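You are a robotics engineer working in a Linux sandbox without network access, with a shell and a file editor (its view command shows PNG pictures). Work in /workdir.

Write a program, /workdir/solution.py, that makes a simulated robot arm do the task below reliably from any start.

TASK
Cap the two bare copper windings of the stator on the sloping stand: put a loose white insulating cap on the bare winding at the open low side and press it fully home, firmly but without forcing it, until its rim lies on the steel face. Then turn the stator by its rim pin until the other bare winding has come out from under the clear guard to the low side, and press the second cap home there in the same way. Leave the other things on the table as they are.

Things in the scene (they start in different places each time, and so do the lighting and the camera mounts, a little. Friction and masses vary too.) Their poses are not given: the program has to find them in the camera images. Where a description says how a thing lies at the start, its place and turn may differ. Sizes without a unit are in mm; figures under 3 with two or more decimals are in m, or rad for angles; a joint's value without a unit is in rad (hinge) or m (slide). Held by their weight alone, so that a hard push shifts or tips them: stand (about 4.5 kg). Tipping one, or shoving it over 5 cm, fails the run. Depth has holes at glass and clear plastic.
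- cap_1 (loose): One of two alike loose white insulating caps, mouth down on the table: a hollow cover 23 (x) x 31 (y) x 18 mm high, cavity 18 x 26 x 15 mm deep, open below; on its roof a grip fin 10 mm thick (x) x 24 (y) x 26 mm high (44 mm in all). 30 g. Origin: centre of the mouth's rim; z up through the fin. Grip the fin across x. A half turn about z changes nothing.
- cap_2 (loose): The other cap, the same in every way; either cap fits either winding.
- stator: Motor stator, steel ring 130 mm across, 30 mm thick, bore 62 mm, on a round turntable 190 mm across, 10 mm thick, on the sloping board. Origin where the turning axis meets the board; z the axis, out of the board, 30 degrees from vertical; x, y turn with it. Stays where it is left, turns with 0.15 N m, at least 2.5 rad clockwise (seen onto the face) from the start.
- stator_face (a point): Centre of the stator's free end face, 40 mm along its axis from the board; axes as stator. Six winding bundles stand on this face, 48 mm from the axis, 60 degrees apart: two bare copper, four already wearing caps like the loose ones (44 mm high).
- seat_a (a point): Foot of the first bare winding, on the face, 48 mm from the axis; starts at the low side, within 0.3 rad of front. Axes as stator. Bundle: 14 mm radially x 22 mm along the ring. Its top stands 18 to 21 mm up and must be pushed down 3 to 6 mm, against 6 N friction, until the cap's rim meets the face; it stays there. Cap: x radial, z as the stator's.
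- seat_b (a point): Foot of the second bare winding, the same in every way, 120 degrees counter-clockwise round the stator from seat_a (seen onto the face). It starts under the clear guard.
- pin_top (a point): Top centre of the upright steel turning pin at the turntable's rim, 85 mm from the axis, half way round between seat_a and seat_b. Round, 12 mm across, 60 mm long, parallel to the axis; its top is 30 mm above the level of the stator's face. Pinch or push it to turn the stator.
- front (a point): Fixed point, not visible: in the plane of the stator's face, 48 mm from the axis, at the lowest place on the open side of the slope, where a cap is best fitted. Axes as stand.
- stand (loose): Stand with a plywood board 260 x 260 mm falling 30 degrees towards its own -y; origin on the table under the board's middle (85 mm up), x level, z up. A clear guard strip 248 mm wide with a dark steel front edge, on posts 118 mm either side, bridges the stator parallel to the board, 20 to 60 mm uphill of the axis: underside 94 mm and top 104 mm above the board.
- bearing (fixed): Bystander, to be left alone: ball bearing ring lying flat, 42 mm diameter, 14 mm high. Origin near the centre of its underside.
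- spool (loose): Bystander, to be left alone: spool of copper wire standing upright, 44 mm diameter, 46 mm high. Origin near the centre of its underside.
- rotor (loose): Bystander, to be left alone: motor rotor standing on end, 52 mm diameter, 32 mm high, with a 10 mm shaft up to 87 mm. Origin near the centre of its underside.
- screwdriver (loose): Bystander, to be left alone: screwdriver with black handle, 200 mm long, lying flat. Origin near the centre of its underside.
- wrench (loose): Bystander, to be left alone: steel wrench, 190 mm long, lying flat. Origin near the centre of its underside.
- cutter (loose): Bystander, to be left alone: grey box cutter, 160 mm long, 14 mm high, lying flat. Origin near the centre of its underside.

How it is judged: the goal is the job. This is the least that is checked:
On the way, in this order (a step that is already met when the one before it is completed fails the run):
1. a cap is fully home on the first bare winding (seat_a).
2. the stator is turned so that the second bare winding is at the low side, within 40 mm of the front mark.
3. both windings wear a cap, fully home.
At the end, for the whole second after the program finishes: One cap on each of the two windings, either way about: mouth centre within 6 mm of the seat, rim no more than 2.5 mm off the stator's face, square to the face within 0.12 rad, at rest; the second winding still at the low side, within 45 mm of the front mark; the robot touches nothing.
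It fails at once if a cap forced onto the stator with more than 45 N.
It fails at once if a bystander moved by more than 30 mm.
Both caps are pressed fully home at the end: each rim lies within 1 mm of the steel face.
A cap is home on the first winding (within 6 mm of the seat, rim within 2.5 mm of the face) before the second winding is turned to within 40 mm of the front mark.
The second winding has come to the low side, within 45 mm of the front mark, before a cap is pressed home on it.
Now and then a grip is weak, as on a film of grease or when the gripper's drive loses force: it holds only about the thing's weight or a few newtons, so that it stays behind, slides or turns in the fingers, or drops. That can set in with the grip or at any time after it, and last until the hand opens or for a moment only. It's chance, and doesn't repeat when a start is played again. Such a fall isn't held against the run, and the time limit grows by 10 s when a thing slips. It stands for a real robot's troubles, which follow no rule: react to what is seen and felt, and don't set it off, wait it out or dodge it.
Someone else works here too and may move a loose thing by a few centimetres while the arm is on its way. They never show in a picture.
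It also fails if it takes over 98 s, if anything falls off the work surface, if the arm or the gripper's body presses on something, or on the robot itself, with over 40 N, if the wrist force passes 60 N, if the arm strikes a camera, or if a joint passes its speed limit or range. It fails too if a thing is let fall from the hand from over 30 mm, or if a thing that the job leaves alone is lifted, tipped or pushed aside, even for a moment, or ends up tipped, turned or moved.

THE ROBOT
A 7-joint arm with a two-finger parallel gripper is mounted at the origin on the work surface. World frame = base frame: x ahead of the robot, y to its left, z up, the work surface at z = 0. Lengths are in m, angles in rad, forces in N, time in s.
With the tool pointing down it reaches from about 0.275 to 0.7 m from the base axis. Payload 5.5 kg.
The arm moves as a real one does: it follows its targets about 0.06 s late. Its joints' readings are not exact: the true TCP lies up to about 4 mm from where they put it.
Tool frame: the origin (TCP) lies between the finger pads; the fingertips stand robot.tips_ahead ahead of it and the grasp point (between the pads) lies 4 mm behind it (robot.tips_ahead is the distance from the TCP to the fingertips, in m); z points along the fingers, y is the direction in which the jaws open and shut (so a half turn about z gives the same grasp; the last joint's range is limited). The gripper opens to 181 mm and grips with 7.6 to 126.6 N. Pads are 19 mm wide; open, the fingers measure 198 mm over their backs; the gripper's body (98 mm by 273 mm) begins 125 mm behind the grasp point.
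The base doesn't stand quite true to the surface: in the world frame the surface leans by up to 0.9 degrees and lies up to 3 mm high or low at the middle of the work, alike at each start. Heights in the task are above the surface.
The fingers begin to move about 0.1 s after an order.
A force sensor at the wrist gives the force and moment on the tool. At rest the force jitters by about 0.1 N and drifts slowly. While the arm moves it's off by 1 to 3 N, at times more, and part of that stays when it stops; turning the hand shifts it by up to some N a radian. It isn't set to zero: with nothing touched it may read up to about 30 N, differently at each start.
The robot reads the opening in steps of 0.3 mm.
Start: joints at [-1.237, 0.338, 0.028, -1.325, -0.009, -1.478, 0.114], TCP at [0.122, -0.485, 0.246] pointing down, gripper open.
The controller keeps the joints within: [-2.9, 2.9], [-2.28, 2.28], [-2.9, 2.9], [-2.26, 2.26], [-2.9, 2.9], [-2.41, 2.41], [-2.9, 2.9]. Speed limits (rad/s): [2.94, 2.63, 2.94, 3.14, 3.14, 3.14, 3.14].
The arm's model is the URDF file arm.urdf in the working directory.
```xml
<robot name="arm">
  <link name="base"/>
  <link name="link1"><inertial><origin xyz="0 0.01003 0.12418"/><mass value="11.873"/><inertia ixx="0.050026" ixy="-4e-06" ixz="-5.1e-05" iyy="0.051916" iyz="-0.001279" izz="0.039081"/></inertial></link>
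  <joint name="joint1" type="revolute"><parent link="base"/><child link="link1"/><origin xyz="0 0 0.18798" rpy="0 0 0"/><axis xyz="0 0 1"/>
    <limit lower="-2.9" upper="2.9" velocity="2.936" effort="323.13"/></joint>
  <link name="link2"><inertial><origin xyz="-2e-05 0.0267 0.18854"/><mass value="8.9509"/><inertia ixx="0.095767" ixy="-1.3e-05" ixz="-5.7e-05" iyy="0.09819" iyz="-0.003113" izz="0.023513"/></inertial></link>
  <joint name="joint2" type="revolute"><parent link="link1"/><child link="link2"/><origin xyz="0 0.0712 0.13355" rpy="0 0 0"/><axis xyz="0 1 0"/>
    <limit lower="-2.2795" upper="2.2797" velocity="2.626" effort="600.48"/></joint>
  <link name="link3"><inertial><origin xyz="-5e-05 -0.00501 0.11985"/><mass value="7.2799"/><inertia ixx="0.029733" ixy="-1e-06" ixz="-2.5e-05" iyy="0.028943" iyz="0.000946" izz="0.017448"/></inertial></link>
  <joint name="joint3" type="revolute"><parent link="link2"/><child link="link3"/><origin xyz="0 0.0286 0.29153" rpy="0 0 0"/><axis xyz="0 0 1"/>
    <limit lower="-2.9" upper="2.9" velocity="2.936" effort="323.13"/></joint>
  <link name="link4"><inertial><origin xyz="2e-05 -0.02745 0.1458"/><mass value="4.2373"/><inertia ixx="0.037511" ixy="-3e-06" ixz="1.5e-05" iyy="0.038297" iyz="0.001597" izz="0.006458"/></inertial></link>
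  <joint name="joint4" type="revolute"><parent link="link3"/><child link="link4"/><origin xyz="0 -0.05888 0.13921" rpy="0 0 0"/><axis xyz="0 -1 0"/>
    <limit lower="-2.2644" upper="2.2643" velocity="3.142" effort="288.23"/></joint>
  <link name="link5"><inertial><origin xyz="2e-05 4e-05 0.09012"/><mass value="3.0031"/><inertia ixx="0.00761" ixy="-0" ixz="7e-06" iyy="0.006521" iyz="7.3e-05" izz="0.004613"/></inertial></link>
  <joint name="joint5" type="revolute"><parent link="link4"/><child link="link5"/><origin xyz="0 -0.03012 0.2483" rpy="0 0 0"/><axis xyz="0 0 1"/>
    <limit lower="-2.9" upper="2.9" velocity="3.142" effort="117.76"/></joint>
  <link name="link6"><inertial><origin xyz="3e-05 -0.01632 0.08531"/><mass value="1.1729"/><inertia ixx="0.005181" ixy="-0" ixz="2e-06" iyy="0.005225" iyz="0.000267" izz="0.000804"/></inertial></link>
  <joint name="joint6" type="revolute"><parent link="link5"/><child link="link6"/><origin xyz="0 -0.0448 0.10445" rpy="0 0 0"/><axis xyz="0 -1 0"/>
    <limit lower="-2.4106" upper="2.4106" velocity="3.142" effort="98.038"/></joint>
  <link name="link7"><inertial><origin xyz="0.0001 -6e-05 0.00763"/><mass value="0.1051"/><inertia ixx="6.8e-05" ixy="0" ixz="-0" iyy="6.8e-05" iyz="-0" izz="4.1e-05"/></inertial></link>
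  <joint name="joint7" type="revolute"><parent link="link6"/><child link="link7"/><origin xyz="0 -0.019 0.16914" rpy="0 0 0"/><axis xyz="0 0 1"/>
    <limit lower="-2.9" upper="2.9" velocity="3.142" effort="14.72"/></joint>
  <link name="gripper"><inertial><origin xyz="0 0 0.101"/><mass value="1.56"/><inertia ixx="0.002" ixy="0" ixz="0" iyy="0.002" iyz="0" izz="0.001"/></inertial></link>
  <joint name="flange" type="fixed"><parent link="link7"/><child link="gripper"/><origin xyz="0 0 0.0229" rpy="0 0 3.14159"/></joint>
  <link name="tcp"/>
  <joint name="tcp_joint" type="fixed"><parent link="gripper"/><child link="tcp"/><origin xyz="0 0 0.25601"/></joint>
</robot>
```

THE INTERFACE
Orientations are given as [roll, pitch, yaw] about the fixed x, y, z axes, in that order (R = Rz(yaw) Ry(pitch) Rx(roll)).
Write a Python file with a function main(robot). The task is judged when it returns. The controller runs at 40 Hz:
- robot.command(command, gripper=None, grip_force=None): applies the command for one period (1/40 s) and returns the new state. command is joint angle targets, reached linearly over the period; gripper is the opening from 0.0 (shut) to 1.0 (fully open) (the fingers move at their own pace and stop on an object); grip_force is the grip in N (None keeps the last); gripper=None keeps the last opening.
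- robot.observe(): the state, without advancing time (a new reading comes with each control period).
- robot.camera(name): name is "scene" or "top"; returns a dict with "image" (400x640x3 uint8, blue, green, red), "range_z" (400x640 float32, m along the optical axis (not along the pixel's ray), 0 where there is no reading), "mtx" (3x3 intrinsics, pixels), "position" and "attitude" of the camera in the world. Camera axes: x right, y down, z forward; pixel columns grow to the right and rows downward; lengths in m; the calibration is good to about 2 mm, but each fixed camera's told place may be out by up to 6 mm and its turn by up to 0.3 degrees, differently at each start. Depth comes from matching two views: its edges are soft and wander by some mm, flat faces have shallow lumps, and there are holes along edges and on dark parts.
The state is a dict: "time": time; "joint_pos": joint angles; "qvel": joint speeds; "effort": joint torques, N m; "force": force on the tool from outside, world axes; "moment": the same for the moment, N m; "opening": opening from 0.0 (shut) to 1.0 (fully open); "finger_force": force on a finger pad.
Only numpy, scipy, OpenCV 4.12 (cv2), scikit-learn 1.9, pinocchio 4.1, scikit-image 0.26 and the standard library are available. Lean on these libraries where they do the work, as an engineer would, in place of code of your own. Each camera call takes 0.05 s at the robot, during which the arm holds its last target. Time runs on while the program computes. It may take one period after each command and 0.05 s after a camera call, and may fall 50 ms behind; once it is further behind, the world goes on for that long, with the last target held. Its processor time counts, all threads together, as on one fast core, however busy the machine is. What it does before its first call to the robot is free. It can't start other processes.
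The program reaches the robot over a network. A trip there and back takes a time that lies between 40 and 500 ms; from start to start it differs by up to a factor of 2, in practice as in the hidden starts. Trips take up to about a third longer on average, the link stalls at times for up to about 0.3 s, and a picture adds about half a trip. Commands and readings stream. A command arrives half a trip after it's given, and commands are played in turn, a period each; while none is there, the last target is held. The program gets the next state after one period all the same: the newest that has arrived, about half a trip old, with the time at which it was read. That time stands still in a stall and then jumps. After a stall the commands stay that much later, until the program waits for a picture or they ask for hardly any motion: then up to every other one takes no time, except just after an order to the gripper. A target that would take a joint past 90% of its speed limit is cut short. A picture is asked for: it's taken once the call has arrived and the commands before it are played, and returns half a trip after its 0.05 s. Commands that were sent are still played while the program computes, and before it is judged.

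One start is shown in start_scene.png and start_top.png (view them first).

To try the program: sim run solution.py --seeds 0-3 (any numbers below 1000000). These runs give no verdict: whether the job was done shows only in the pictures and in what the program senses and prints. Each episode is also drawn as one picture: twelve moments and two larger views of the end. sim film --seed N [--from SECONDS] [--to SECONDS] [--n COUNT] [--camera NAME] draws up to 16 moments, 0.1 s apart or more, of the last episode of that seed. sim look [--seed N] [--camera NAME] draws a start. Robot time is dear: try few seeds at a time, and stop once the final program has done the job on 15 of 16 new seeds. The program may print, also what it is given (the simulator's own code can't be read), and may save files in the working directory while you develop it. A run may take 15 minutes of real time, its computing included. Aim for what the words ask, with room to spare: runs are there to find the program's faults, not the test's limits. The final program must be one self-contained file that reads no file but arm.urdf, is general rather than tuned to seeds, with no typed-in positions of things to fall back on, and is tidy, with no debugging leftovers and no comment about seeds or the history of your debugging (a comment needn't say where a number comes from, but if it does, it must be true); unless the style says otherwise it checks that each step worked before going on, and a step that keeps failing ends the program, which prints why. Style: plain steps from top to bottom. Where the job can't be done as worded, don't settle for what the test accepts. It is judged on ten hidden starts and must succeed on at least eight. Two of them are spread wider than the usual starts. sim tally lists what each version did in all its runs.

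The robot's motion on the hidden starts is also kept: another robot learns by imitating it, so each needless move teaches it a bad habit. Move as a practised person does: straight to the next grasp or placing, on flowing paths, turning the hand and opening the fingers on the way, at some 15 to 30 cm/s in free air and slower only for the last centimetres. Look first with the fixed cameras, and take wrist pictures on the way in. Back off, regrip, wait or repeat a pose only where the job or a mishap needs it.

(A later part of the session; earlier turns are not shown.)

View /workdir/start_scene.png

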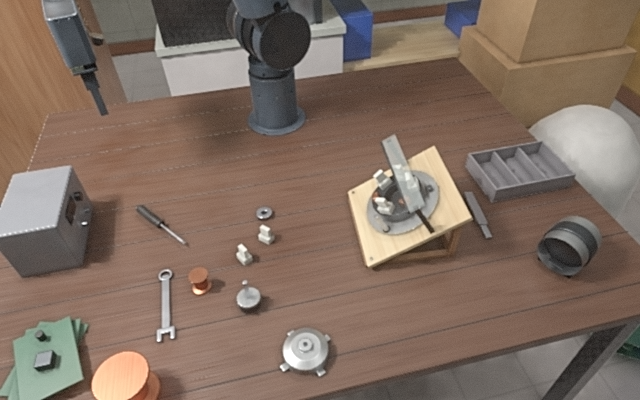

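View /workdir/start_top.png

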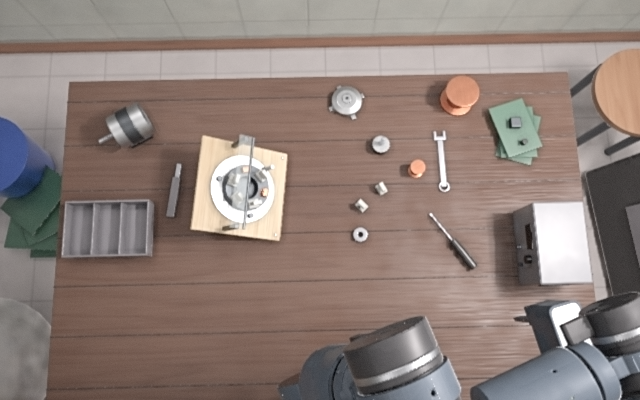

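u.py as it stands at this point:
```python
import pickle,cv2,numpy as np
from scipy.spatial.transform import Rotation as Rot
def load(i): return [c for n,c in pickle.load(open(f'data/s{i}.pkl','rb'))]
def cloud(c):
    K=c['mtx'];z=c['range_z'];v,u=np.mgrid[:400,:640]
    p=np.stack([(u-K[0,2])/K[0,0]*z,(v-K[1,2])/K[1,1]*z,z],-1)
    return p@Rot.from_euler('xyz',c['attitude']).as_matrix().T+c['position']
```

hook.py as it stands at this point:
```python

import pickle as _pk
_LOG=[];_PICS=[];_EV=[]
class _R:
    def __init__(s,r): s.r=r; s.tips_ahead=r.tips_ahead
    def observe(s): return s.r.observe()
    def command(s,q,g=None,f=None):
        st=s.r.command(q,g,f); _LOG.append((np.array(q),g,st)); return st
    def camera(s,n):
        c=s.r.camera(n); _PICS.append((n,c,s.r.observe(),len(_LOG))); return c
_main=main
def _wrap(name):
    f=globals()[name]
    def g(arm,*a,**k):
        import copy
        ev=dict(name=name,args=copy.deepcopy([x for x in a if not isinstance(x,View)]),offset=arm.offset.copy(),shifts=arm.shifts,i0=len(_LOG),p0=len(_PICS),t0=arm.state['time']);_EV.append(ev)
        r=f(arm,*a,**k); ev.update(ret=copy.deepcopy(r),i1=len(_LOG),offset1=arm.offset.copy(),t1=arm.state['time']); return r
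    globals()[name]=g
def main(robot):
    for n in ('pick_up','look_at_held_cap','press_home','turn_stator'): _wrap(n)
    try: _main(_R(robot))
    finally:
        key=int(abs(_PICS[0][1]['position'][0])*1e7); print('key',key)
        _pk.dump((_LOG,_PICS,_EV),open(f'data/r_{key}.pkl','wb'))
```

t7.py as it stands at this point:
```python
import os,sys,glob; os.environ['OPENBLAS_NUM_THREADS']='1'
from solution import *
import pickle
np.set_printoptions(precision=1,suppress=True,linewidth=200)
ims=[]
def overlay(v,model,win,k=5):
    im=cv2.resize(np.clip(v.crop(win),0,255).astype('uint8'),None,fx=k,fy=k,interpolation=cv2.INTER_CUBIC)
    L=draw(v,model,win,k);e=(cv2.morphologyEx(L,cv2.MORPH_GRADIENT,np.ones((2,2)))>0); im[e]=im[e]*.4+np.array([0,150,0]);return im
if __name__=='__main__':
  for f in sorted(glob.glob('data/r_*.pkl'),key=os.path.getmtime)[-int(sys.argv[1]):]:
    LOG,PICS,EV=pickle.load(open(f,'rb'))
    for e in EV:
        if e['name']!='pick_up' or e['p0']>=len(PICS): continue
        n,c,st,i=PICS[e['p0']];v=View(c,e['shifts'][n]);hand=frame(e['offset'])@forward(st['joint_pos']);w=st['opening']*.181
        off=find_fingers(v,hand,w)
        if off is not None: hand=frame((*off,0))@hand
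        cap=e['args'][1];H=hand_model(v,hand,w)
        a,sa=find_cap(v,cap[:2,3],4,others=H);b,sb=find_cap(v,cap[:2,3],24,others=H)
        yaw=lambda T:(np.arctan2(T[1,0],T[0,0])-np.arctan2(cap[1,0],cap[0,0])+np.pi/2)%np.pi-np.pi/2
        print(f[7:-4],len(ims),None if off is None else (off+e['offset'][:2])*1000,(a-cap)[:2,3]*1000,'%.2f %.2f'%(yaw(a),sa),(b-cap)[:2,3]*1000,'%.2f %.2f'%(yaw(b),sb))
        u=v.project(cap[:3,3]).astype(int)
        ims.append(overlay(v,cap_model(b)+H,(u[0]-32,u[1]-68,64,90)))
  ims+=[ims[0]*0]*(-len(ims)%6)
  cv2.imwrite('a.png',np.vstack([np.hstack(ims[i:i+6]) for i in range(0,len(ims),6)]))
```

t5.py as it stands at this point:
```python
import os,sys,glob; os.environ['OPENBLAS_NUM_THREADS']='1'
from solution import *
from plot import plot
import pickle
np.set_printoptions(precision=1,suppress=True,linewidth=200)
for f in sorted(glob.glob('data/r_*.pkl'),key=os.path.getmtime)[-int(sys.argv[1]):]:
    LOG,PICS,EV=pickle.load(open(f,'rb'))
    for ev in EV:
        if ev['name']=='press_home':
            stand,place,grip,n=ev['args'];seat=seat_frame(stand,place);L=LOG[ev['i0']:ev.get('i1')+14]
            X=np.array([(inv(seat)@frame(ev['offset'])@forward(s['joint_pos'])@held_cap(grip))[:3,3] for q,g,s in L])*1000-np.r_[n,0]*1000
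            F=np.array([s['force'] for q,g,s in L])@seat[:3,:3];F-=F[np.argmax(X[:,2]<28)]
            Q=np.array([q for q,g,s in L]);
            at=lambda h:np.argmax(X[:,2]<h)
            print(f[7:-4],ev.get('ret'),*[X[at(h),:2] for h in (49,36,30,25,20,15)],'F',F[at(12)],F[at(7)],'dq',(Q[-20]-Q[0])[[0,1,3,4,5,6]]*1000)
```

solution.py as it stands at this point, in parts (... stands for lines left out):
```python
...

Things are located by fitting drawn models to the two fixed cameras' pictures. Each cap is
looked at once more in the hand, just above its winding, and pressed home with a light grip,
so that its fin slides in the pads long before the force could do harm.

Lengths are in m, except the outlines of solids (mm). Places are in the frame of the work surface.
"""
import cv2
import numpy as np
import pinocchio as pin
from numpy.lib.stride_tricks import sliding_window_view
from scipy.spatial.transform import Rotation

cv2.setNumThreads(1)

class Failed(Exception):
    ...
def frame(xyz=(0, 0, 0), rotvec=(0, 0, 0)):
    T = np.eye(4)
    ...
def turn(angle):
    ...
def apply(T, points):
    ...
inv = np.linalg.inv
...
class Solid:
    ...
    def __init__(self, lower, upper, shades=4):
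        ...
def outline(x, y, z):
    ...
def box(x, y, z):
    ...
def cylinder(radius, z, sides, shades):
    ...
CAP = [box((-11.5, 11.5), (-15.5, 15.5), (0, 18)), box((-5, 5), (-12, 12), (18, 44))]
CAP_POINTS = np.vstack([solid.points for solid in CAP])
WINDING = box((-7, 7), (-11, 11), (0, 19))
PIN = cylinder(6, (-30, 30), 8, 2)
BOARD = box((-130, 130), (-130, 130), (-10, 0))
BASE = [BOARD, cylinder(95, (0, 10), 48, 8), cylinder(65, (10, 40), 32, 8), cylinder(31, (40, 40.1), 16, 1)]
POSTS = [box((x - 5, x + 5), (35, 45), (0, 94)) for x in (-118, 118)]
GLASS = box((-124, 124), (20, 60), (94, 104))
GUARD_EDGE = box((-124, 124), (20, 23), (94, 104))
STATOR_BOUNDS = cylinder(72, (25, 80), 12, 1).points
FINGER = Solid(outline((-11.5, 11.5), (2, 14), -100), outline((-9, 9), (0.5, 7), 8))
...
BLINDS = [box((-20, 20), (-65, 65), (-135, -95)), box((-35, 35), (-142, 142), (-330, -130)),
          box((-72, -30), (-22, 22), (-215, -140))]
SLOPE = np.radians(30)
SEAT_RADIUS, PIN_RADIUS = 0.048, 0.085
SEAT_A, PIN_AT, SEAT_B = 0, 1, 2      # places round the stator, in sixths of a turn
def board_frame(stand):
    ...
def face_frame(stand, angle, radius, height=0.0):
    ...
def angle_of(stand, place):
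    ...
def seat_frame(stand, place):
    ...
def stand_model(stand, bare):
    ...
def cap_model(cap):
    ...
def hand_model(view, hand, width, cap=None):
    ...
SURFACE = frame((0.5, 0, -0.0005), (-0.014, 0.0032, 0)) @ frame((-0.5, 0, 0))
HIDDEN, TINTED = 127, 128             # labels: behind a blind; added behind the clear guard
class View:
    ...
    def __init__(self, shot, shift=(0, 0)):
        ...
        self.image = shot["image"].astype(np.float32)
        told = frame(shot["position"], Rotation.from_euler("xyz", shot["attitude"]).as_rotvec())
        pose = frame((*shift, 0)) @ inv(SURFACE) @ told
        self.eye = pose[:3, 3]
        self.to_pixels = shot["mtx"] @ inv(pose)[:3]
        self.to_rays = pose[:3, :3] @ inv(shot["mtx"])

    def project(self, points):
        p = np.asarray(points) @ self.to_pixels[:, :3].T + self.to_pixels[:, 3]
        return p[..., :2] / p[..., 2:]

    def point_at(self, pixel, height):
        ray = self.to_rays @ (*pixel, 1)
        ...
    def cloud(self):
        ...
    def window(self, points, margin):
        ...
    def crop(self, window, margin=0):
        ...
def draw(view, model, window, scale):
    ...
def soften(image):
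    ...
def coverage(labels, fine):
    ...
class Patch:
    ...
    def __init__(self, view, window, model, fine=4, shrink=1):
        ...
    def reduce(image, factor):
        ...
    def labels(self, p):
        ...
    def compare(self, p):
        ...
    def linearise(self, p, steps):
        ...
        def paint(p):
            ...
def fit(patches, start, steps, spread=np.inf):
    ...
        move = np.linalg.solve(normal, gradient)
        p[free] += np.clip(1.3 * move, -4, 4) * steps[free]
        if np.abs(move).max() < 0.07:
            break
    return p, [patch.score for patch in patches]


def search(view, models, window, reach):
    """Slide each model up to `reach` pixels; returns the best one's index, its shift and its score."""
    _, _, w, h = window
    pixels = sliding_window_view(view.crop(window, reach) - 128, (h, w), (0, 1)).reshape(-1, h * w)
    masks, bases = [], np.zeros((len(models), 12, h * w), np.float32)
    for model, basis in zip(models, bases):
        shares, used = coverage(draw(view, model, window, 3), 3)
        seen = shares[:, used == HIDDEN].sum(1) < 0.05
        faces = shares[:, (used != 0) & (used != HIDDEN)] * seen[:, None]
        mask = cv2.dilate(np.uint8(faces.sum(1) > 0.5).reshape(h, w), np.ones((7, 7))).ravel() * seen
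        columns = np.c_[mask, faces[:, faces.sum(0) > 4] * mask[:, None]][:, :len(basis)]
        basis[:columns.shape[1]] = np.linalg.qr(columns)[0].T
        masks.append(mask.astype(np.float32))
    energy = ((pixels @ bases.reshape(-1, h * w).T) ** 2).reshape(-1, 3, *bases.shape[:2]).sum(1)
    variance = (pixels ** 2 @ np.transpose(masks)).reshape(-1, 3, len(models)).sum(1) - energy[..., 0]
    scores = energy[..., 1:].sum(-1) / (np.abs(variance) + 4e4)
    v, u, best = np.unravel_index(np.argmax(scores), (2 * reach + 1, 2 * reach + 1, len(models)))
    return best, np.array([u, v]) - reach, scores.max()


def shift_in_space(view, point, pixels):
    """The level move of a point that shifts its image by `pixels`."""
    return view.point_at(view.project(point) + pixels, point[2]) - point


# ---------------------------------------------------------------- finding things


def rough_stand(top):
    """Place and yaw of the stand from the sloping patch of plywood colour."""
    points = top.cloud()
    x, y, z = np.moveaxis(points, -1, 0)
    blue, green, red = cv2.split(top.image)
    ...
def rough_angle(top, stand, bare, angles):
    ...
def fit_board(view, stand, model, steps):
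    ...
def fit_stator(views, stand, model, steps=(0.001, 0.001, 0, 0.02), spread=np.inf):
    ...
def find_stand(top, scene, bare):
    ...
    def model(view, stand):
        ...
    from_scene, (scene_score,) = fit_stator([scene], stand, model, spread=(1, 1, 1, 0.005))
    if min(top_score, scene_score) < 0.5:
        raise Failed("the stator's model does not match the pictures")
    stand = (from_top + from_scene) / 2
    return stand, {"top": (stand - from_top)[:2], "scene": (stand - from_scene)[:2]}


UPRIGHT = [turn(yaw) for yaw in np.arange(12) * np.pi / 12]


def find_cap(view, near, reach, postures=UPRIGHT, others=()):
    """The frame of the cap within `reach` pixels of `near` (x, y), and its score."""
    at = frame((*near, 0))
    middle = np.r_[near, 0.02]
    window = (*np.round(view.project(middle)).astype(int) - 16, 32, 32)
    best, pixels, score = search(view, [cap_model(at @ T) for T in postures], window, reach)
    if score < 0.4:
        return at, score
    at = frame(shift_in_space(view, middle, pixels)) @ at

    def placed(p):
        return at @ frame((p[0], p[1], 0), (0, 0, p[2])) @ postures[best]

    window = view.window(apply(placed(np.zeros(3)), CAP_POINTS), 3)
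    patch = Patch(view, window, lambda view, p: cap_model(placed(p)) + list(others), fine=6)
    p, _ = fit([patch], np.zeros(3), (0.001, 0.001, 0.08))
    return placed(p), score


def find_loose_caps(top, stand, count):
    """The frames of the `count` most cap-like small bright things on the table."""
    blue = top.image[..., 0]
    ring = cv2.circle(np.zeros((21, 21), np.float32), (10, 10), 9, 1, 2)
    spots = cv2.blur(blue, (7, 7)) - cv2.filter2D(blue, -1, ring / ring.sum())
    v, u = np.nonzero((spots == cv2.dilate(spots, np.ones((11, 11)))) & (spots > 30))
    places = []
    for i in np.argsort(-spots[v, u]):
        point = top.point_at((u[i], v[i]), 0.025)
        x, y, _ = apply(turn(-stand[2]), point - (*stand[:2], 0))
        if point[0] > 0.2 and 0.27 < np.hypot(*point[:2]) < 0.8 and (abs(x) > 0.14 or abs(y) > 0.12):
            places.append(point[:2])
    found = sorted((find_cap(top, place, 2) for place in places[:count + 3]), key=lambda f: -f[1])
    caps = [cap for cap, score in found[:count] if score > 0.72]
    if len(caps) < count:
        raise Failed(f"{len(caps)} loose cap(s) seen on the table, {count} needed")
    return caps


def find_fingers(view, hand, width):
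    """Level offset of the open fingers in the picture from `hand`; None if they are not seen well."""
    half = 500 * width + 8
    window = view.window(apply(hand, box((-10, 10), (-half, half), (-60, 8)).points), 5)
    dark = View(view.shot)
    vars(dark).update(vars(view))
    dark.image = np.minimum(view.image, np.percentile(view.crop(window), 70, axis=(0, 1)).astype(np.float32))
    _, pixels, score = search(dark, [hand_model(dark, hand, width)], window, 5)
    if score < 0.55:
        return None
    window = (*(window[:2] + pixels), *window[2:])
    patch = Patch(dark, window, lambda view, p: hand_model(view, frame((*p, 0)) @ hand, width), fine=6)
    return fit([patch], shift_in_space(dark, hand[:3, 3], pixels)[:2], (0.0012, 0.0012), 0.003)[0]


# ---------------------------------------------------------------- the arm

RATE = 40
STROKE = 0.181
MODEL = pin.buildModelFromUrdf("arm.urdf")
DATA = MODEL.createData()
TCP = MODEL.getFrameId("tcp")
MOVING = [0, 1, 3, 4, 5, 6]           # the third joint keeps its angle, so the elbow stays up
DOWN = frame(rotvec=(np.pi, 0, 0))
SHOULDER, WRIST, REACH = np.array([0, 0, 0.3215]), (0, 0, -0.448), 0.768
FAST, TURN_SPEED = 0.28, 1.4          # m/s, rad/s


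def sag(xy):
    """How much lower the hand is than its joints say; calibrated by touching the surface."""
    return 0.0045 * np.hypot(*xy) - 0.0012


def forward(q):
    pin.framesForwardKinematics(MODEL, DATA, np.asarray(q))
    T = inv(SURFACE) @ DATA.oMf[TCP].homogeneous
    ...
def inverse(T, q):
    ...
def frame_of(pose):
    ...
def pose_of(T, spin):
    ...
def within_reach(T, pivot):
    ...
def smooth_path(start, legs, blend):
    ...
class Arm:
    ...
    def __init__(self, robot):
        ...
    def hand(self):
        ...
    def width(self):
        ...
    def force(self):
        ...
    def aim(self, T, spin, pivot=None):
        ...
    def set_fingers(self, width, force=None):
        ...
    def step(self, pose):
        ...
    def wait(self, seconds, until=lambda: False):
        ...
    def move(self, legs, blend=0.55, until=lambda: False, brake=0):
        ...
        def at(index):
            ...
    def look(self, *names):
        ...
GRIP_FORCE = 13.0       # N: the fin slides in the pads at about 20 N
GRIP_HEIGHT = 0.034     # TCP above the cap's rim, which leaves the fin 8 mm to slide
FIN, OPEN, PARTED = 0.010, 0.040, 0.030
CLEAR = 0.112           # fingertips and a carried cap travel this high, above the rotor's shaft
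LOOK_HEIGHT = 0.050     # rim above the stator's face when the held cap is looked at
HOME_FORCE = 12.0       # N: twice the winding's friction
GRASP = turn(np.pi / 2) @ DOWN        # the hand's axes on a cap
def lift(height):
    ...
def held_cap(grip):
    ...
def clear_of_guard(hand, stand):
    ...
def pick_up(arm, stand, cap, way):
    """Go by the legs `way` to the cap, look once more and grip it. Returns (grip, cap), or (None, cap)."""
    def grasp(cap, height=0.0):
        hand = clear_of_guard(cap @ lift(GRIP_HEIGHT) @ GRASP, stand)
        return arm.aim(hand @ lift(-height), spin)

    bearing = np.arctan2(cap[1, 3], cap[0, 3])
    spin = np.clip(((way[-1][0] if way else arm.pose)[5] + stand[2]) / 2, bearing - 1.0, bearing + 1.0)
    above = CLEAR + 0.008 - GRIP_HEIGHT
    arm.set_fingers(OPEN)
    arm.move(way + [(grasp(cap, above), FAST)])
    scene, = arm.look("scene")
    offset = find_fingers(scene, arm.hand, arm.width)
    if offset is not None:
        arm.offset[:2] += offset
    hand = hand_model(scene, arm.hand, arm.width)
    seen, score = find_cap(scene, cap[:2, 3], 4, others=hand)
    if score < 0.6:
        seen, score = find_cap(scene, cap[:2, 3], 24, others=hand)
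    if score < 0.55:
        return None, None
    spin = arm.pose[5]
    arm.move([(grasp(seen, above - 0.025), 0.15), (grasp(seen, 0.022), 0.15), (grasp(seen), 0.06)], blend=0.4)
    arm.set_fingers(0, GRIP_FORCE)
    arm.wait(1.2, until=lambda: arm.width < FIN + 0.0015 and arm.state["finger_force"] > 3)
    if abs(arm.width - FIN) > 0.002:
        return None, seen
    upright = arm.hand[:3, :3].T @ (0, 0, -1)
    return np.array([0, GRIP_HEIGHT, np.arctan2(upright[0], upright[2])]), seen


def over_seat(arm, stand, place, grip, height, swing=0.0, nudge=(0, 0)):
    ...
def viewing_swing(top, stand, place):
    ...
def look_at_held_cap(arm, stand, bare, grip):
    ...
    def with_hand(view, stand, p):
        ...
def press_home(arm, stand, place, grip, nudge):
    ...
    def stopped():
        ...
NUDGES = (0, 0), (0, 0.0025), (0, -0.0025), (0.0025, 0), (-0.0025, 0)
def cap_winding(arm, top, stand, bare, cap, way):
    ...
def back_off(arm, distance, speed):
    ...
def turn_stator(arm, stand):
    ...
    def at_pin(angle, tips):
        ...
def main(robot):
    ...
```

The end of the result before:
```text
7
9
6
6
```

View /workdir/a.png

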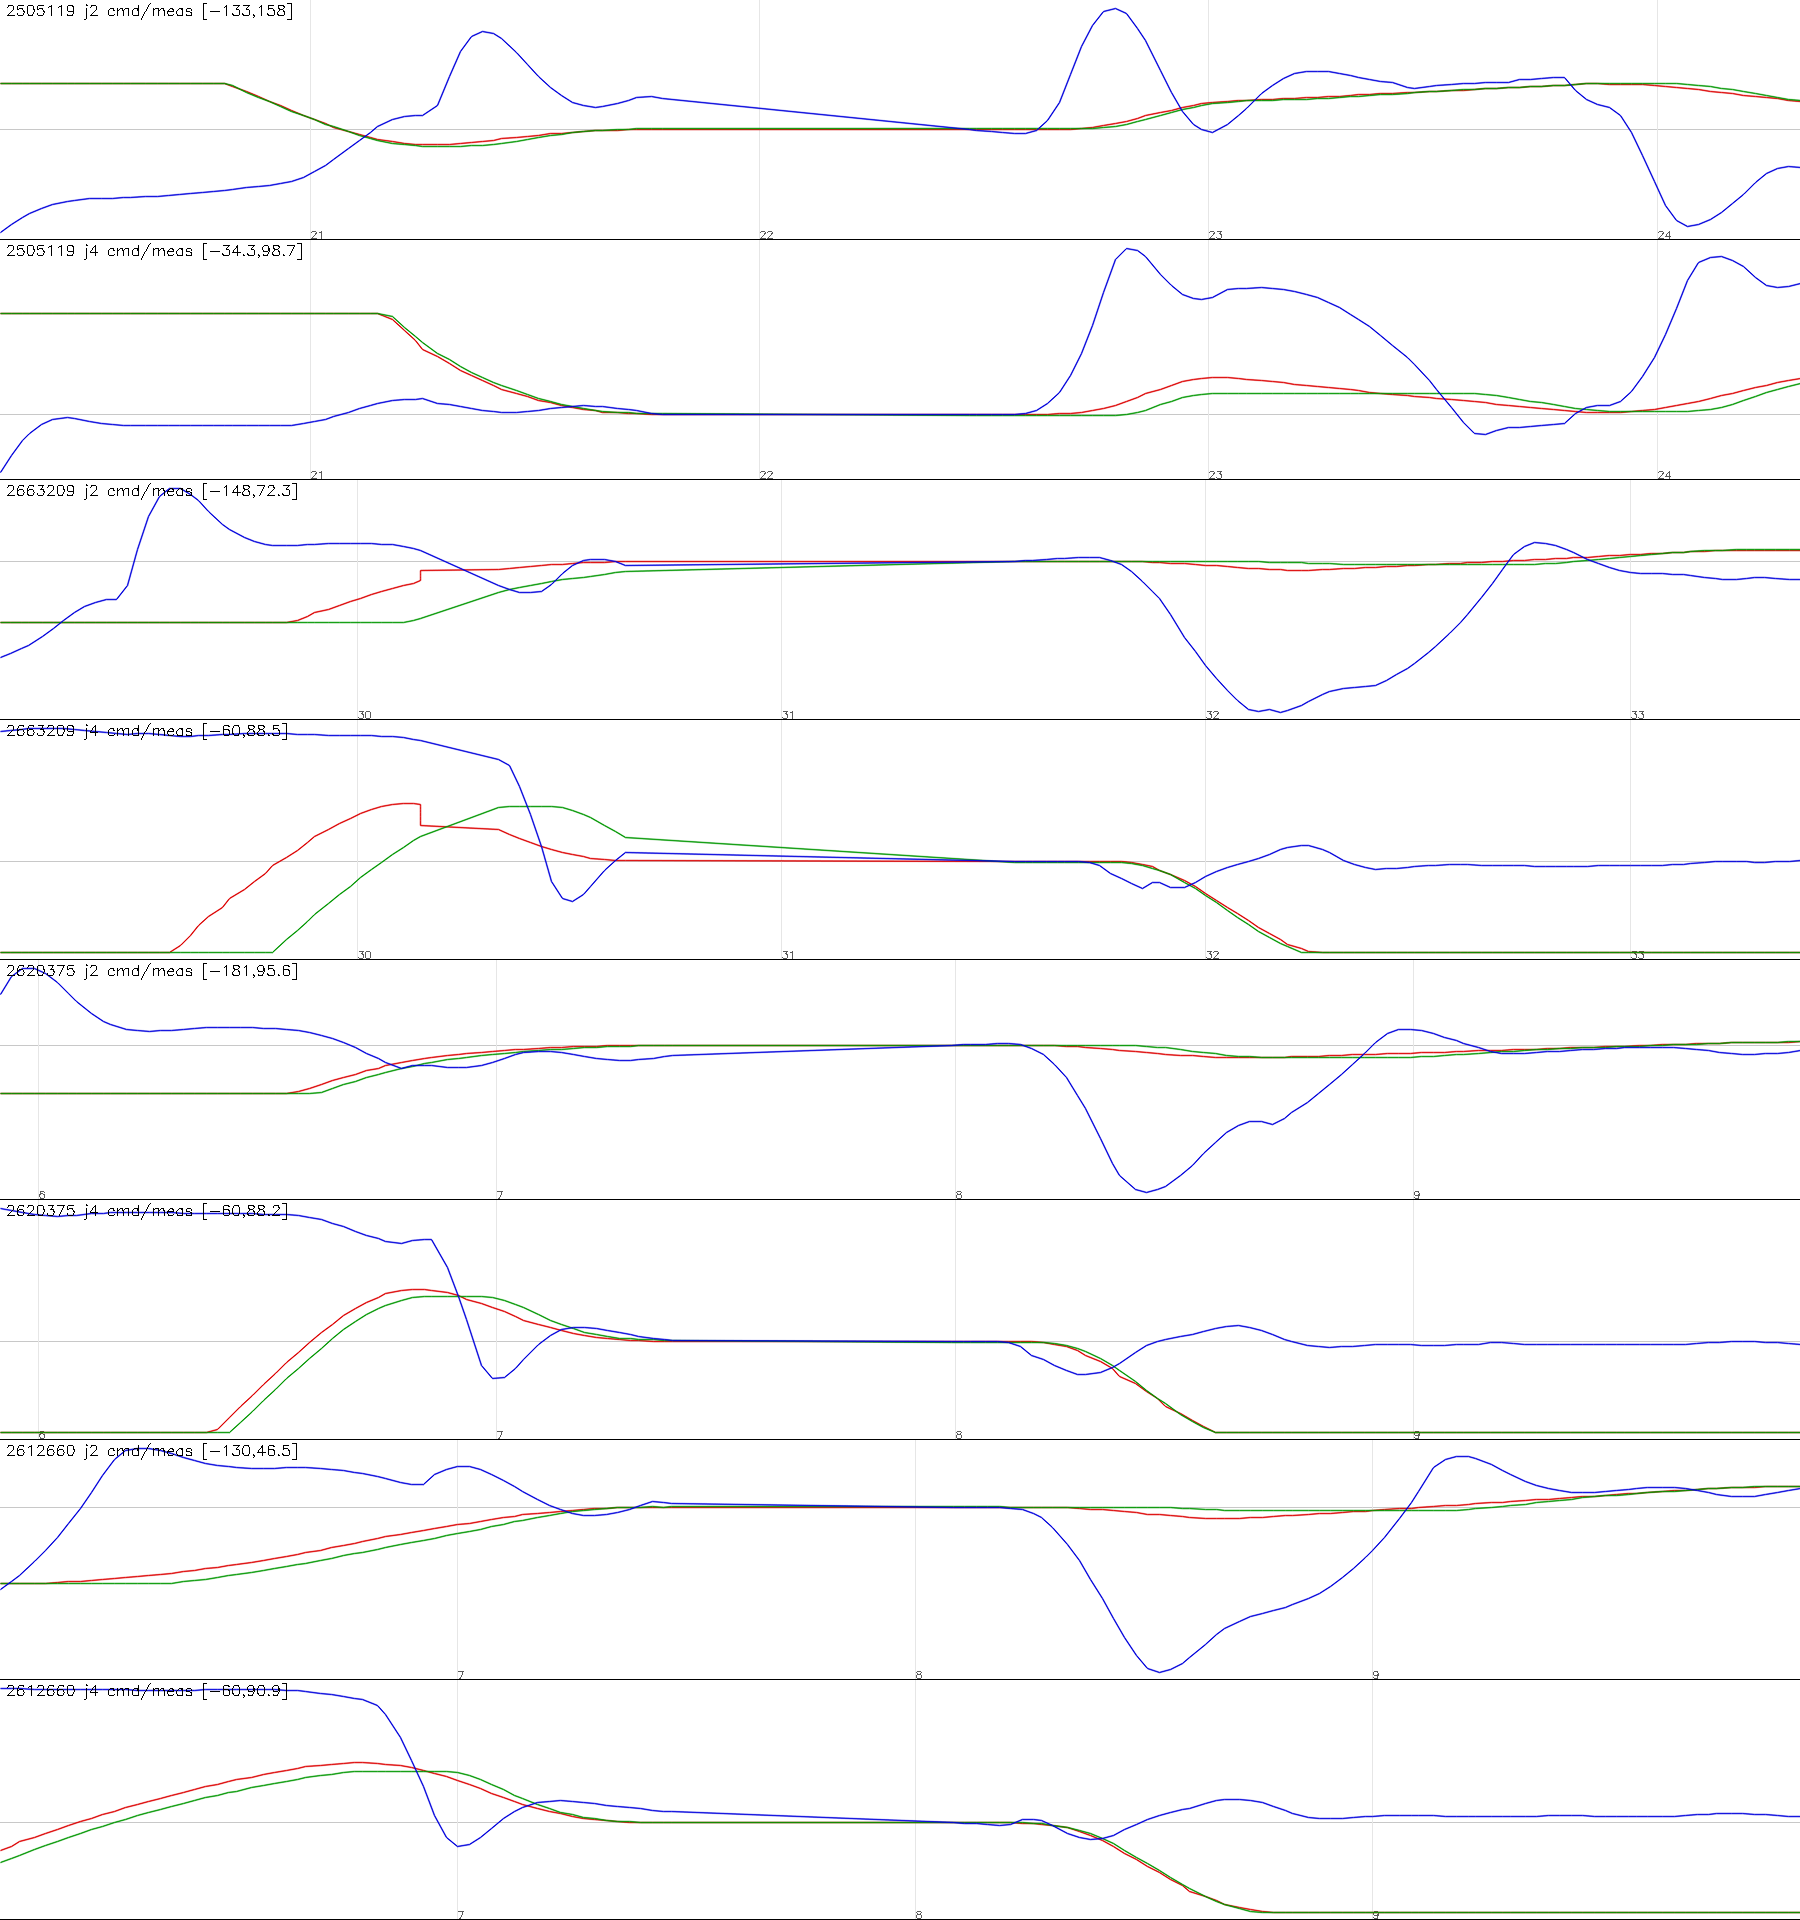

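```bash
cd /workdir; python - <<'E'
s=open('solution.py').read()
a=s.index("def search("); b=s.index("def shift_in_space")
s=s[:a]+'''def search(view, models, window, reach):
    """Slide models of colourless things up to `reach` pixels over the reddish table.

    Returns the best model's index, its shift and its score: the share of the brightness that its
    faces explain, times the correlation of its silhouette with the lack of red.
    """
    _, _, w, h = window
    _, green, red = cv2.split(view.crop(window, reach))
    channels = np.dstack([green - 128, 600 * (green - red) / (green + red + 20)])
    pixels = sliding_window_view(channels, (h, w), (0, 1)).reshape(-1, h * w)
    masks, bases = [], np.zeros((len(models), 8, h * w), np.float32)
    for model, basis in zip(models, bases):
        shares, used = coverage(draw(view, model, window, 3), 3)
        seen = shares[:, used == HIDDEN].sum(1) < 0.05
        faces = shares[:, (used != 0) & (used != HIDDEN)] * seen[:, None]
        mask = cv2.dilate(np.uint8(faces.sum(1) > 0.5).reshape(h, w), np.ones((7, 7))).ravel() * seen
        lesser = [f for f in np.argsort(-faces.sum(0))[1:7] if faces[:, f].sum() > 4]
        Q, R = np.linalg.qr(np.c_[mask, faces.sum(1), faces[:, lesser]] * mask[:, None])
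        basis[:len(R)] = (Q * np.sign(np.diag(R))).T
        masks.append(mask.astype(np.float32))
    parts = (pixels @ bases.reshape(-1, h * w).T).reshape(-1, 2, *bases.shape[:2])
    variance = np.abs((pixels ** 2 @ np.transpose(masks)).reshape(-1, 2, len(models)) - parts[..., 0] ** 2) + 1e4
    scores = (parts[:, 0, :, 1:] ** 2).sum(-1) / variance[:, 0] * parts[:, 1, :, 1] / np.sqrt(variance[:, 1])
    v, u, best = np.unravel_index(np.argmax(scores), (2 * reach + 1, 2 * reach + 1, len(models)))
    return best, np.array([u, v]) - reach, scores.max()


'''+s[b:]
s=s.replace("import cv2\n","import copy\n\nimport cv2\n",1)
s=s.replace('''    def project(self''','''    def showing(self, image):
        view = copy.copy(self)
        view.image = image.astype(np.float32)
        return view

    def project(self''')
s=s.replace('''    dark = View(view.shot)
    vars(dark).update(vars(view))
    dark.image = np.minimum(view.image, np.percentile(view.crop(window), 70, axis=(0, 1)).astype(np.float32))
''','''    dark = view.showing(np.minimum(view.image, np.percentile(view.crop(window), 70, axis=(0, 1))))
''')
s=s.replace('''    best, pixels, score = search(view, [cap_model(at @ T) for T in postures], window, reach)
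    if score < 0.4:
        return at, score
''','''    covered = cv2.dilate(draw(view, hand, (0, 0, *view.image.shape[1::-1]), 1), np.ones((3, 3))) > 0
    bare = view.showing(np.where(covered[..., None], np.median(view.crop(window, 10), axis=(0, 1)), view.image)) if hand else view
    best, pixels, score = search(bare, [cap_model(at @ T) for T in postures], window, reach)
''').replace("others=()","hand=()").replace("list(others)","list(hand)").replace("others=hand","hand=hand")
open('solution.py','w').write(s)
E
sed -i 's/others=H/hand=H/g' t7.py; sed -i 's/off=find_fingers(v,hand,w)/import solution; _s=solution.search; solution.search=lambda *a:(r:=_s(*a),print("%.2f"%r[2],end=" "))[0]; off=find_fingers(v,hand,w); solution.search=_s/' t7.py; sed -i 's/if score < 0.55:\n        return None/X/' solution.py; python - <<'E'
s=open('/workdir/solution.py').read()
s=s.replace("    if score < 0.55:\n        return None\n","    if score < 0.2:\n        return None\n")
open('/workdir/solution.py','w').write(s)
E
python t7.py 12
cat > t10.py <<'E'
from t7 import *
from u import load
import solution
for s in range(12):
    d=load(s);top,sc=View(d[0]),View(d[1]);stand,sh=find_stand(top,sc,[0,2]);top,sc=View(d[0],sh['top']),View(d[1],sh['scene'])
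    f=solution.find_cap;R=[]
    solution.find_cap=lambda *a,**k:(r:=f(*a,**k),R.append((r[1],f(sc,r[0][:2,3],3)[1])))[0]
    try: find_loose_caps(top,stand,2)
    except Failed: pass
    solution.find_cap=f
    print(s,' '.join('%.2f/%.2f'%r for r in R))
E
python t10.py
```

```text
0.35 2656217 0 [-0.1  4.5] [-0.3 -0.1] 0.03 0.78 [-0.3 -0.1] 0.03 0.78
0.23 2656217 1 [ 3.6 -1. ] [ 0.  -0.1] 0.02 0.75 [ 0.  -0.1] 0.02 0.75
0.46 2663209 2 [-3.3 -2.4] [ 2. -1.] 0.02 0.77 [ 2. -1.] 0.02 0.77
0.56 2663209 3 [-5.3 -2.5] [ 1.7 -1. ] 0.01 0.74 [ 1.7 -1. ] 0.01 0.74
0.17 2823884 4 None [-14.2   0.7] -0.05 0.11 [-39.2   3.7] -1.48 0.14
0.07 2823884 5 None [ 0.7 -2.4] 0.12 0.18 [20.2 67.3] -1.49 0.18
0.56 2695628 6 [-7.  -3.4] [-0.7 -5.3] -0.06 0.82 [-0.7 -5.3] -0.06 0.82
0.62 2695628 7 [-4.2 -2.6] [-0.3 -2.9] -0.06 0.77 [-0.3 -2.9] -0.06 0.77
0.16 2634453 8 None [-0.2  0. ] -0.02 0.82 [-0.2  0. ] -0.02 0.82
0.31 2634453 9 [-2.8  1. ] [17.1 -8.6] -0.03 0.60 [17.1 -8.6] -0.03 0.86
0.49 2657036 10 [ 1.4 -3.6] [ 9.2 13.2] -0.03 0.47 [ 9.2 13.2] -0.02 0.67
0.53 2924562 11 [-1.8 -2.7] [0.6 0.5] -0.04 0.85 [0.6 0.5] -0.04 0.85
0.32 2924562 12 [-2.2 -3.7] [-13.   21.6] -0.10 0.16 [-13.4  21.8] -0.09 0.84
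0.40 2505119 13 [-2.5  1.8] [-4.6 -1.4] 0.03 0.88 [-4.6 -1.4] 0.03 0.88
0.47 2505119 14 [-6.1  0. ] [-5.7  1.1] -0.03 0.93 [-5.7  1.1] -0.03 0.93
0.45 2612660 15 [-2.4 -3.4] [4.2 0.2] 0.06 0.17 [4.2 0.2] 0.06 0.17
0.10 2612660 16 None [ 0.8 -1.5] -0.04 0.44 [ 0.8 -1.5] -0.04 0.44
0.46 2620375 17 [-5.7  4.7] [ 0.3 -1.8] -0.05 0.73 [ 0.3 -1.8] -0.05 0.73
0.48 2620375 18 [-4.7  3.2] [ 2.4 -0.5] -0.02 0.62 [ 2.4 -0.5] -0.02 0.62
0.52 2804153 19 [-1.5  1.3] [-18.4 -10.1] -0.02 0.54 [-18.5 -10.2] -0.01 0.81
0.69 2804153 20 [-1.8  1.5] [ 0.6 -0.6] 0.00 0.81 [ 0.6 -0.6] 0.00 0.81
0.38 2770841 21 [-7.8 -1.9] [1.9 1.8] 0.01 0.32 [1.9 1.8] 0.01 0.32
0.23 2770841 22 [-7.1 -2.6] [2.6 1.8] 0.10 0.55 [2.6 1.8] 0.10 0.55
0 0.85/0.76 0.88/0.76 0.23/0.29 0.33/0.21 0.48/0.27
1 0.83/0.76 0.85/0.74 0.23/0.30 0.32/0.18 0.37/0.22
2 0.88/0.84 0.90/0.86 0.45/0.17 0.24/0.10 0.44/0.28
3 0.83/0.85 0.82/0.86 0.27/0.30 0.26/0.17 0.12/0.12
4 0.81/0.19 0.85/0.19 0.25/0.18 0.45/0.30 0.29/0.15
5 0.84/0.80 0.80/0.78 0.27/0.24 0.21/0.00 0.29/0.16
6 0.83/0.23 0.85/0.65 0.19/0.00 0.22/0.24 0.28/0.17
7 0.84/0.88 0.75/0.90 0.31/0.32 0.15/0.00 0.30/0.21
8 0.87/0.80 0.87/0.81 0.25/0.23 0.21/0.32 0.19/0.00
9 0.85/0.81 0.92/0.83 0.45/0.38 0.30/0.19 0.24/0.22
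10 0.87/0.70 0.86/0.61 0.22/0.32 0.36/0.17 0.44/0.22
11 0.79/0.30 0.80/0.72 0.27/0.19 0.39/0.13 0.40/0.39
```

```bash
cd /workdir; python - <<'E'
s=open('solution.py').read()
a=s.index("def search("); b=s.index("def shift_in_space")
s=s[:a]+'''def search(view, models, window, reach):
    """Slide each model up to `reach` pixels; returns the best one's index, its shift and its score."""
    _, _, w, h = window
    pixels = sliding_window_view(view.crop(window, reach) - 128, (h, w), (0, 1)).reshape(-1, h * w)
    masks, bases = [], np.zeros((len(models), 12, h * w), np.float32)
    for model, basis in zip(models, bases):
        shares, used = coverage(draw(view, model, window, 3), 3)
        seen = shares[:, used == HIDDEN].sum(1) < 0.05
        faces = shares[:, (used != 0) & (used != HIDDEN)] * seen[:, None]
        mask = cv2.dilate(np.uint8(faces.sum(1) > 0.5).reshape(h, w), np.ones((7, 7))).ravel() * seen
        columns = np.c_[mask, faces[:, faces.sum(0) > 4] * mask[:, None]][:, :len(basis)]
        basis[:columns.shape[1]] = np.linalg.qr(columns)[0].T
        masks.append(mask.astype(np.float32))
    energy = ((pixels @ bases.reshape(-1, h * w).T) ** 2).reshape(-1, 3, *bases.shape[:2]).sum(1)
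    variance = (pixels ** 2 @ np.transpose(masks)).reshape(-1, 3, len(models)).sum(1) - energy[..., 0]
    scores = energy[..., 1:].sum(-1) / (np.abs(variance) + 4e4)
    v, u, best = np.unravel_index(np.argmax(scores), (2 * reach + 1, 2 * reach + 1, len(models)))
    return best, np.array([u, v]) - reach, scores.max()


'''+s[b:]
s=s.replace("    if score < 0.2:\n        return None\n","    if score < 0.55:\n        return None\n")
a=s.index("UPRIGHT ="); b=s.index("def find_fingers")
s=s[:a]+'''UPRIGHT = [turn(yaw) for yaw in np.arange(12) * np.pi / 12]
# A toppled cap rests on an edge of its roof and on the tip of its fin.
TOPPLED = [turn(yaw) @ frame((-0.02, 0, height), (0, np.pi / 2 + droop, 0)) @ turn(side)
           for side, height, droop in ((0, 0.0155, 0.245), (np.pi / 2, 0.0178, 0.134))
           for yaw in np.arange(24) * np.pi / 12]


def is_upright(cap):
    return cap[2, 2] > 0.9


def fit_cap(view, cap, hand=(), spread=np.inf):
    """Refine a cap's place and yaw on the table."""
    def placed(p):
        return frame(cap[:3, 3] + (p[0], p[1], 0), (0, 0, p[2])) @ frame(-cap[:3, 3]) @ cap

    window = view.window(apply(cap, CAP_POINTS), 3)
    patch = Patch(view, window, lambda view, p: cap_model(placed(p)) + list(hand), fine=6)
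    return placed(fit([patch], np.zeros(3), (0.001, 0.001, 0.08), spread)[0])


def search_cap(view, near, reach, postures):
    """The best frame for a cap within `reach` pixels of `near` (x, y), and its score."""
    at, middle = frame((*near, 0)), np.r_[near, 0.018]
    window = (*np.round(view.project(middle)).astype(int) - 17, 34, 34)
    best, pixels, score = search(view, [cap_model(at @ T) for T in postures], window, reach)
    return frame(shift_in_space(view, middle, pixels)) @ at @ postures[best], score


def find_loose_caps(top, scene, stand, count, postures):
    """The `count` most cap-like small bright things on the table, placed as the scene camera sees them."""
    blue = top.image[..., 0]
    ring = cv2.circle(np.zeros((21, 21), np.float32), (10, 10), 9, 1, 2)
    spots = cv2.blur(blue, (7, 7)) - cv2.filter2D(blue, -1, ring / ring.sum())
    v, u = np.nonzero((spots == cv2.dilate(spots, np.ones((11, 11)))) & (spots > 30))
    places = []
    for i in np.argsort(-spots[v, u]):
        point = top.point_at((u[i], v[i]), 0.018)
        x, y, _ = apply(turn(-stand[2]), point - (*stand[:2], 0))
        if point[0] > 0.2 and 0.27 < np.hypot(*point[:2]) < 0.8 and (abs(x) > 0.135 or abs(y) > 0.115):
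            places.append(point[:2])
    found = sorted((search_cap(top, place, 2, postures) for place in places[:count + 3]), key=lambda f: -f[1])
    caps = []
    for cap, score in found[:count]:
        if score < 0.72:
            break
        cap = fit_cap(top, cap)
        near = apply(cap, (0, 0, 0.02))[:2]
        caps.append(fit_cap(scene, search_cap(scene, near, 2, [frame((*-near, 0)) @ cap])[0], spread=(0.003, 0.003, 0.02)))
    if len(caps) < count:
        raise Failed(f"{len(caps)} loose cap(s) seen on the table, {count} needed")
    return caps


def follow_cap(before, now, cap, hand):
    """Where the cap of an earlier picture is now, up to about 6 cm away; None if it is not there."""
    reach = 25
    window = before.window(apply(cap, CAP_POINTS), 3)
    mask = cv2.dilate(np.uint8(draw(before, cap_model(cap), window, 1) > 0), np.ones((5, 5)))
    likeness = cv2.matchTemplate(now.crop(window, reach), before.crop(window), cv2.TM_CCOEFF_NORMED, mask=mask)
    shifts = np.dstack(np.meshgrid(*[np.arange(-reach, reach + 1)] * 2))
    best = np.unravel_index(np.nanargmax(likeness - 0.004 * np.linalg.norm(shifts, axis=2)), likeness.shape)
    print('like', likeness[best].round(2), shifts[best], np.where(np.linalg.norm(shifts-shifts[best],axis=2)>6,likeness,0).max().round(2))
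    if likeness[best] < 0.6:
        return None
    moved = frame(shift_in_space(now, apply(cap, (0, 0, 0.025)), shifts[best])) @ cap
    return fit_cap(now, moved, hand, spread=(0.002, 0.002, 0.05))


'''+s[b:]
open('solution.py','w').write(s)
E
cat > t11.py <<'E'
from t7 import *
ims=[]
for f in sorted(glob.glob('data/r_*.pkl'),key=os.path.getmtime)[-12:]:
    LOG,PICS,EV=pickle.load(open(f,'rb'));sh=EV[0]['shifts'];top,sc=View(PICS[0][1],sh['top']),View(PICS[1][1],sh['scene'])
    caps=find_loose_caps(top,sc,EV[0]['args'][0],2,UPRIGHT)
    c2=find_loose_caps(top,sc,EV[0]['args'][0],2,UPRIGHT+TOPPLED);print([is_upright(c) for c in c2])
    for e in EV:
        if e['name']!='pick_up' or e['p0']>=len(PICS): continue
        n,c,st,i=PICS[e['p0']];v=View(c,e['shifts'][n]);hand=frame(e['offset'])@forward(st['joint_pos']);w=st['opening']*.181
        off=find_fingers(v,hand,w)
        if off is not None: hand=frame((*off,0))@hand
        cap=min(caps,key=lambda c:np.linalg.norm((c-e['args'][1])[:3,3]));H=hand_model(v,hand,w)
        b=follow_cap(sc,v,cap,H)
        u=v.project(cap[:3,3]).astype(int)
        ims.append(overlay(v,(cap_model(b) if b is not None else [])+H,(u[0]-32,u[1]-48,64,70)))
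ims+=[ims[0]*0]*(-len(ims)%6)
cv2.imwrite('a.png',np.vstack([np.hstack(ims[i:i+6]) for i in range(0,len(ims),6)]))
E
python t11.py
```

View /workdir/a.png

```text
[np.True_, np.True_]
like 0.97 [0 0] 0.52
like 0.99 [0 0] 0.53
[np.True_, np.True_]
like 1.0 [0 0] 0.5
like 1.0 [0 0] 0.39
[np.True_, np.True_]
like 0.97 [0 0] 0.61
like 1.0 [0 0] 0.52
[np.True_, np.True_]
like 0.99 [0 0] 0.42
like 1.0 [0 0] 0.4
[np.True_, np.True_]
like 1.0 [0 0] 0.56
like 0.97 [-3  6] 0.36
[np.True_, np.True_]
like 0.81 [6 2] 0.44
[np.True_, np.True_]
like 0.99 [0 0] 0.32
like 0.97 [ 7 -4] 0.46
[np.True_, np.True_]
like 1.0 [0 0] 0.42
like 1.0 [0 0] 0.37
[np.True_, np.True_]
like 0.97 [0 0] 0.51
like 0.9 [0 0] 0.62
[np.True_, np.True_]
like 0.99 [0 0] 0.54
like 0.99 [0 0] 0.4
[np.True_, np.True_]
like 0.96 [-5 -5] 0.38
like 1.0 [0 0] 0.49
[np.True_, np.True_]
like 1.0 [0 0] 0.45
like 0.93 [0 0] 0.64
```

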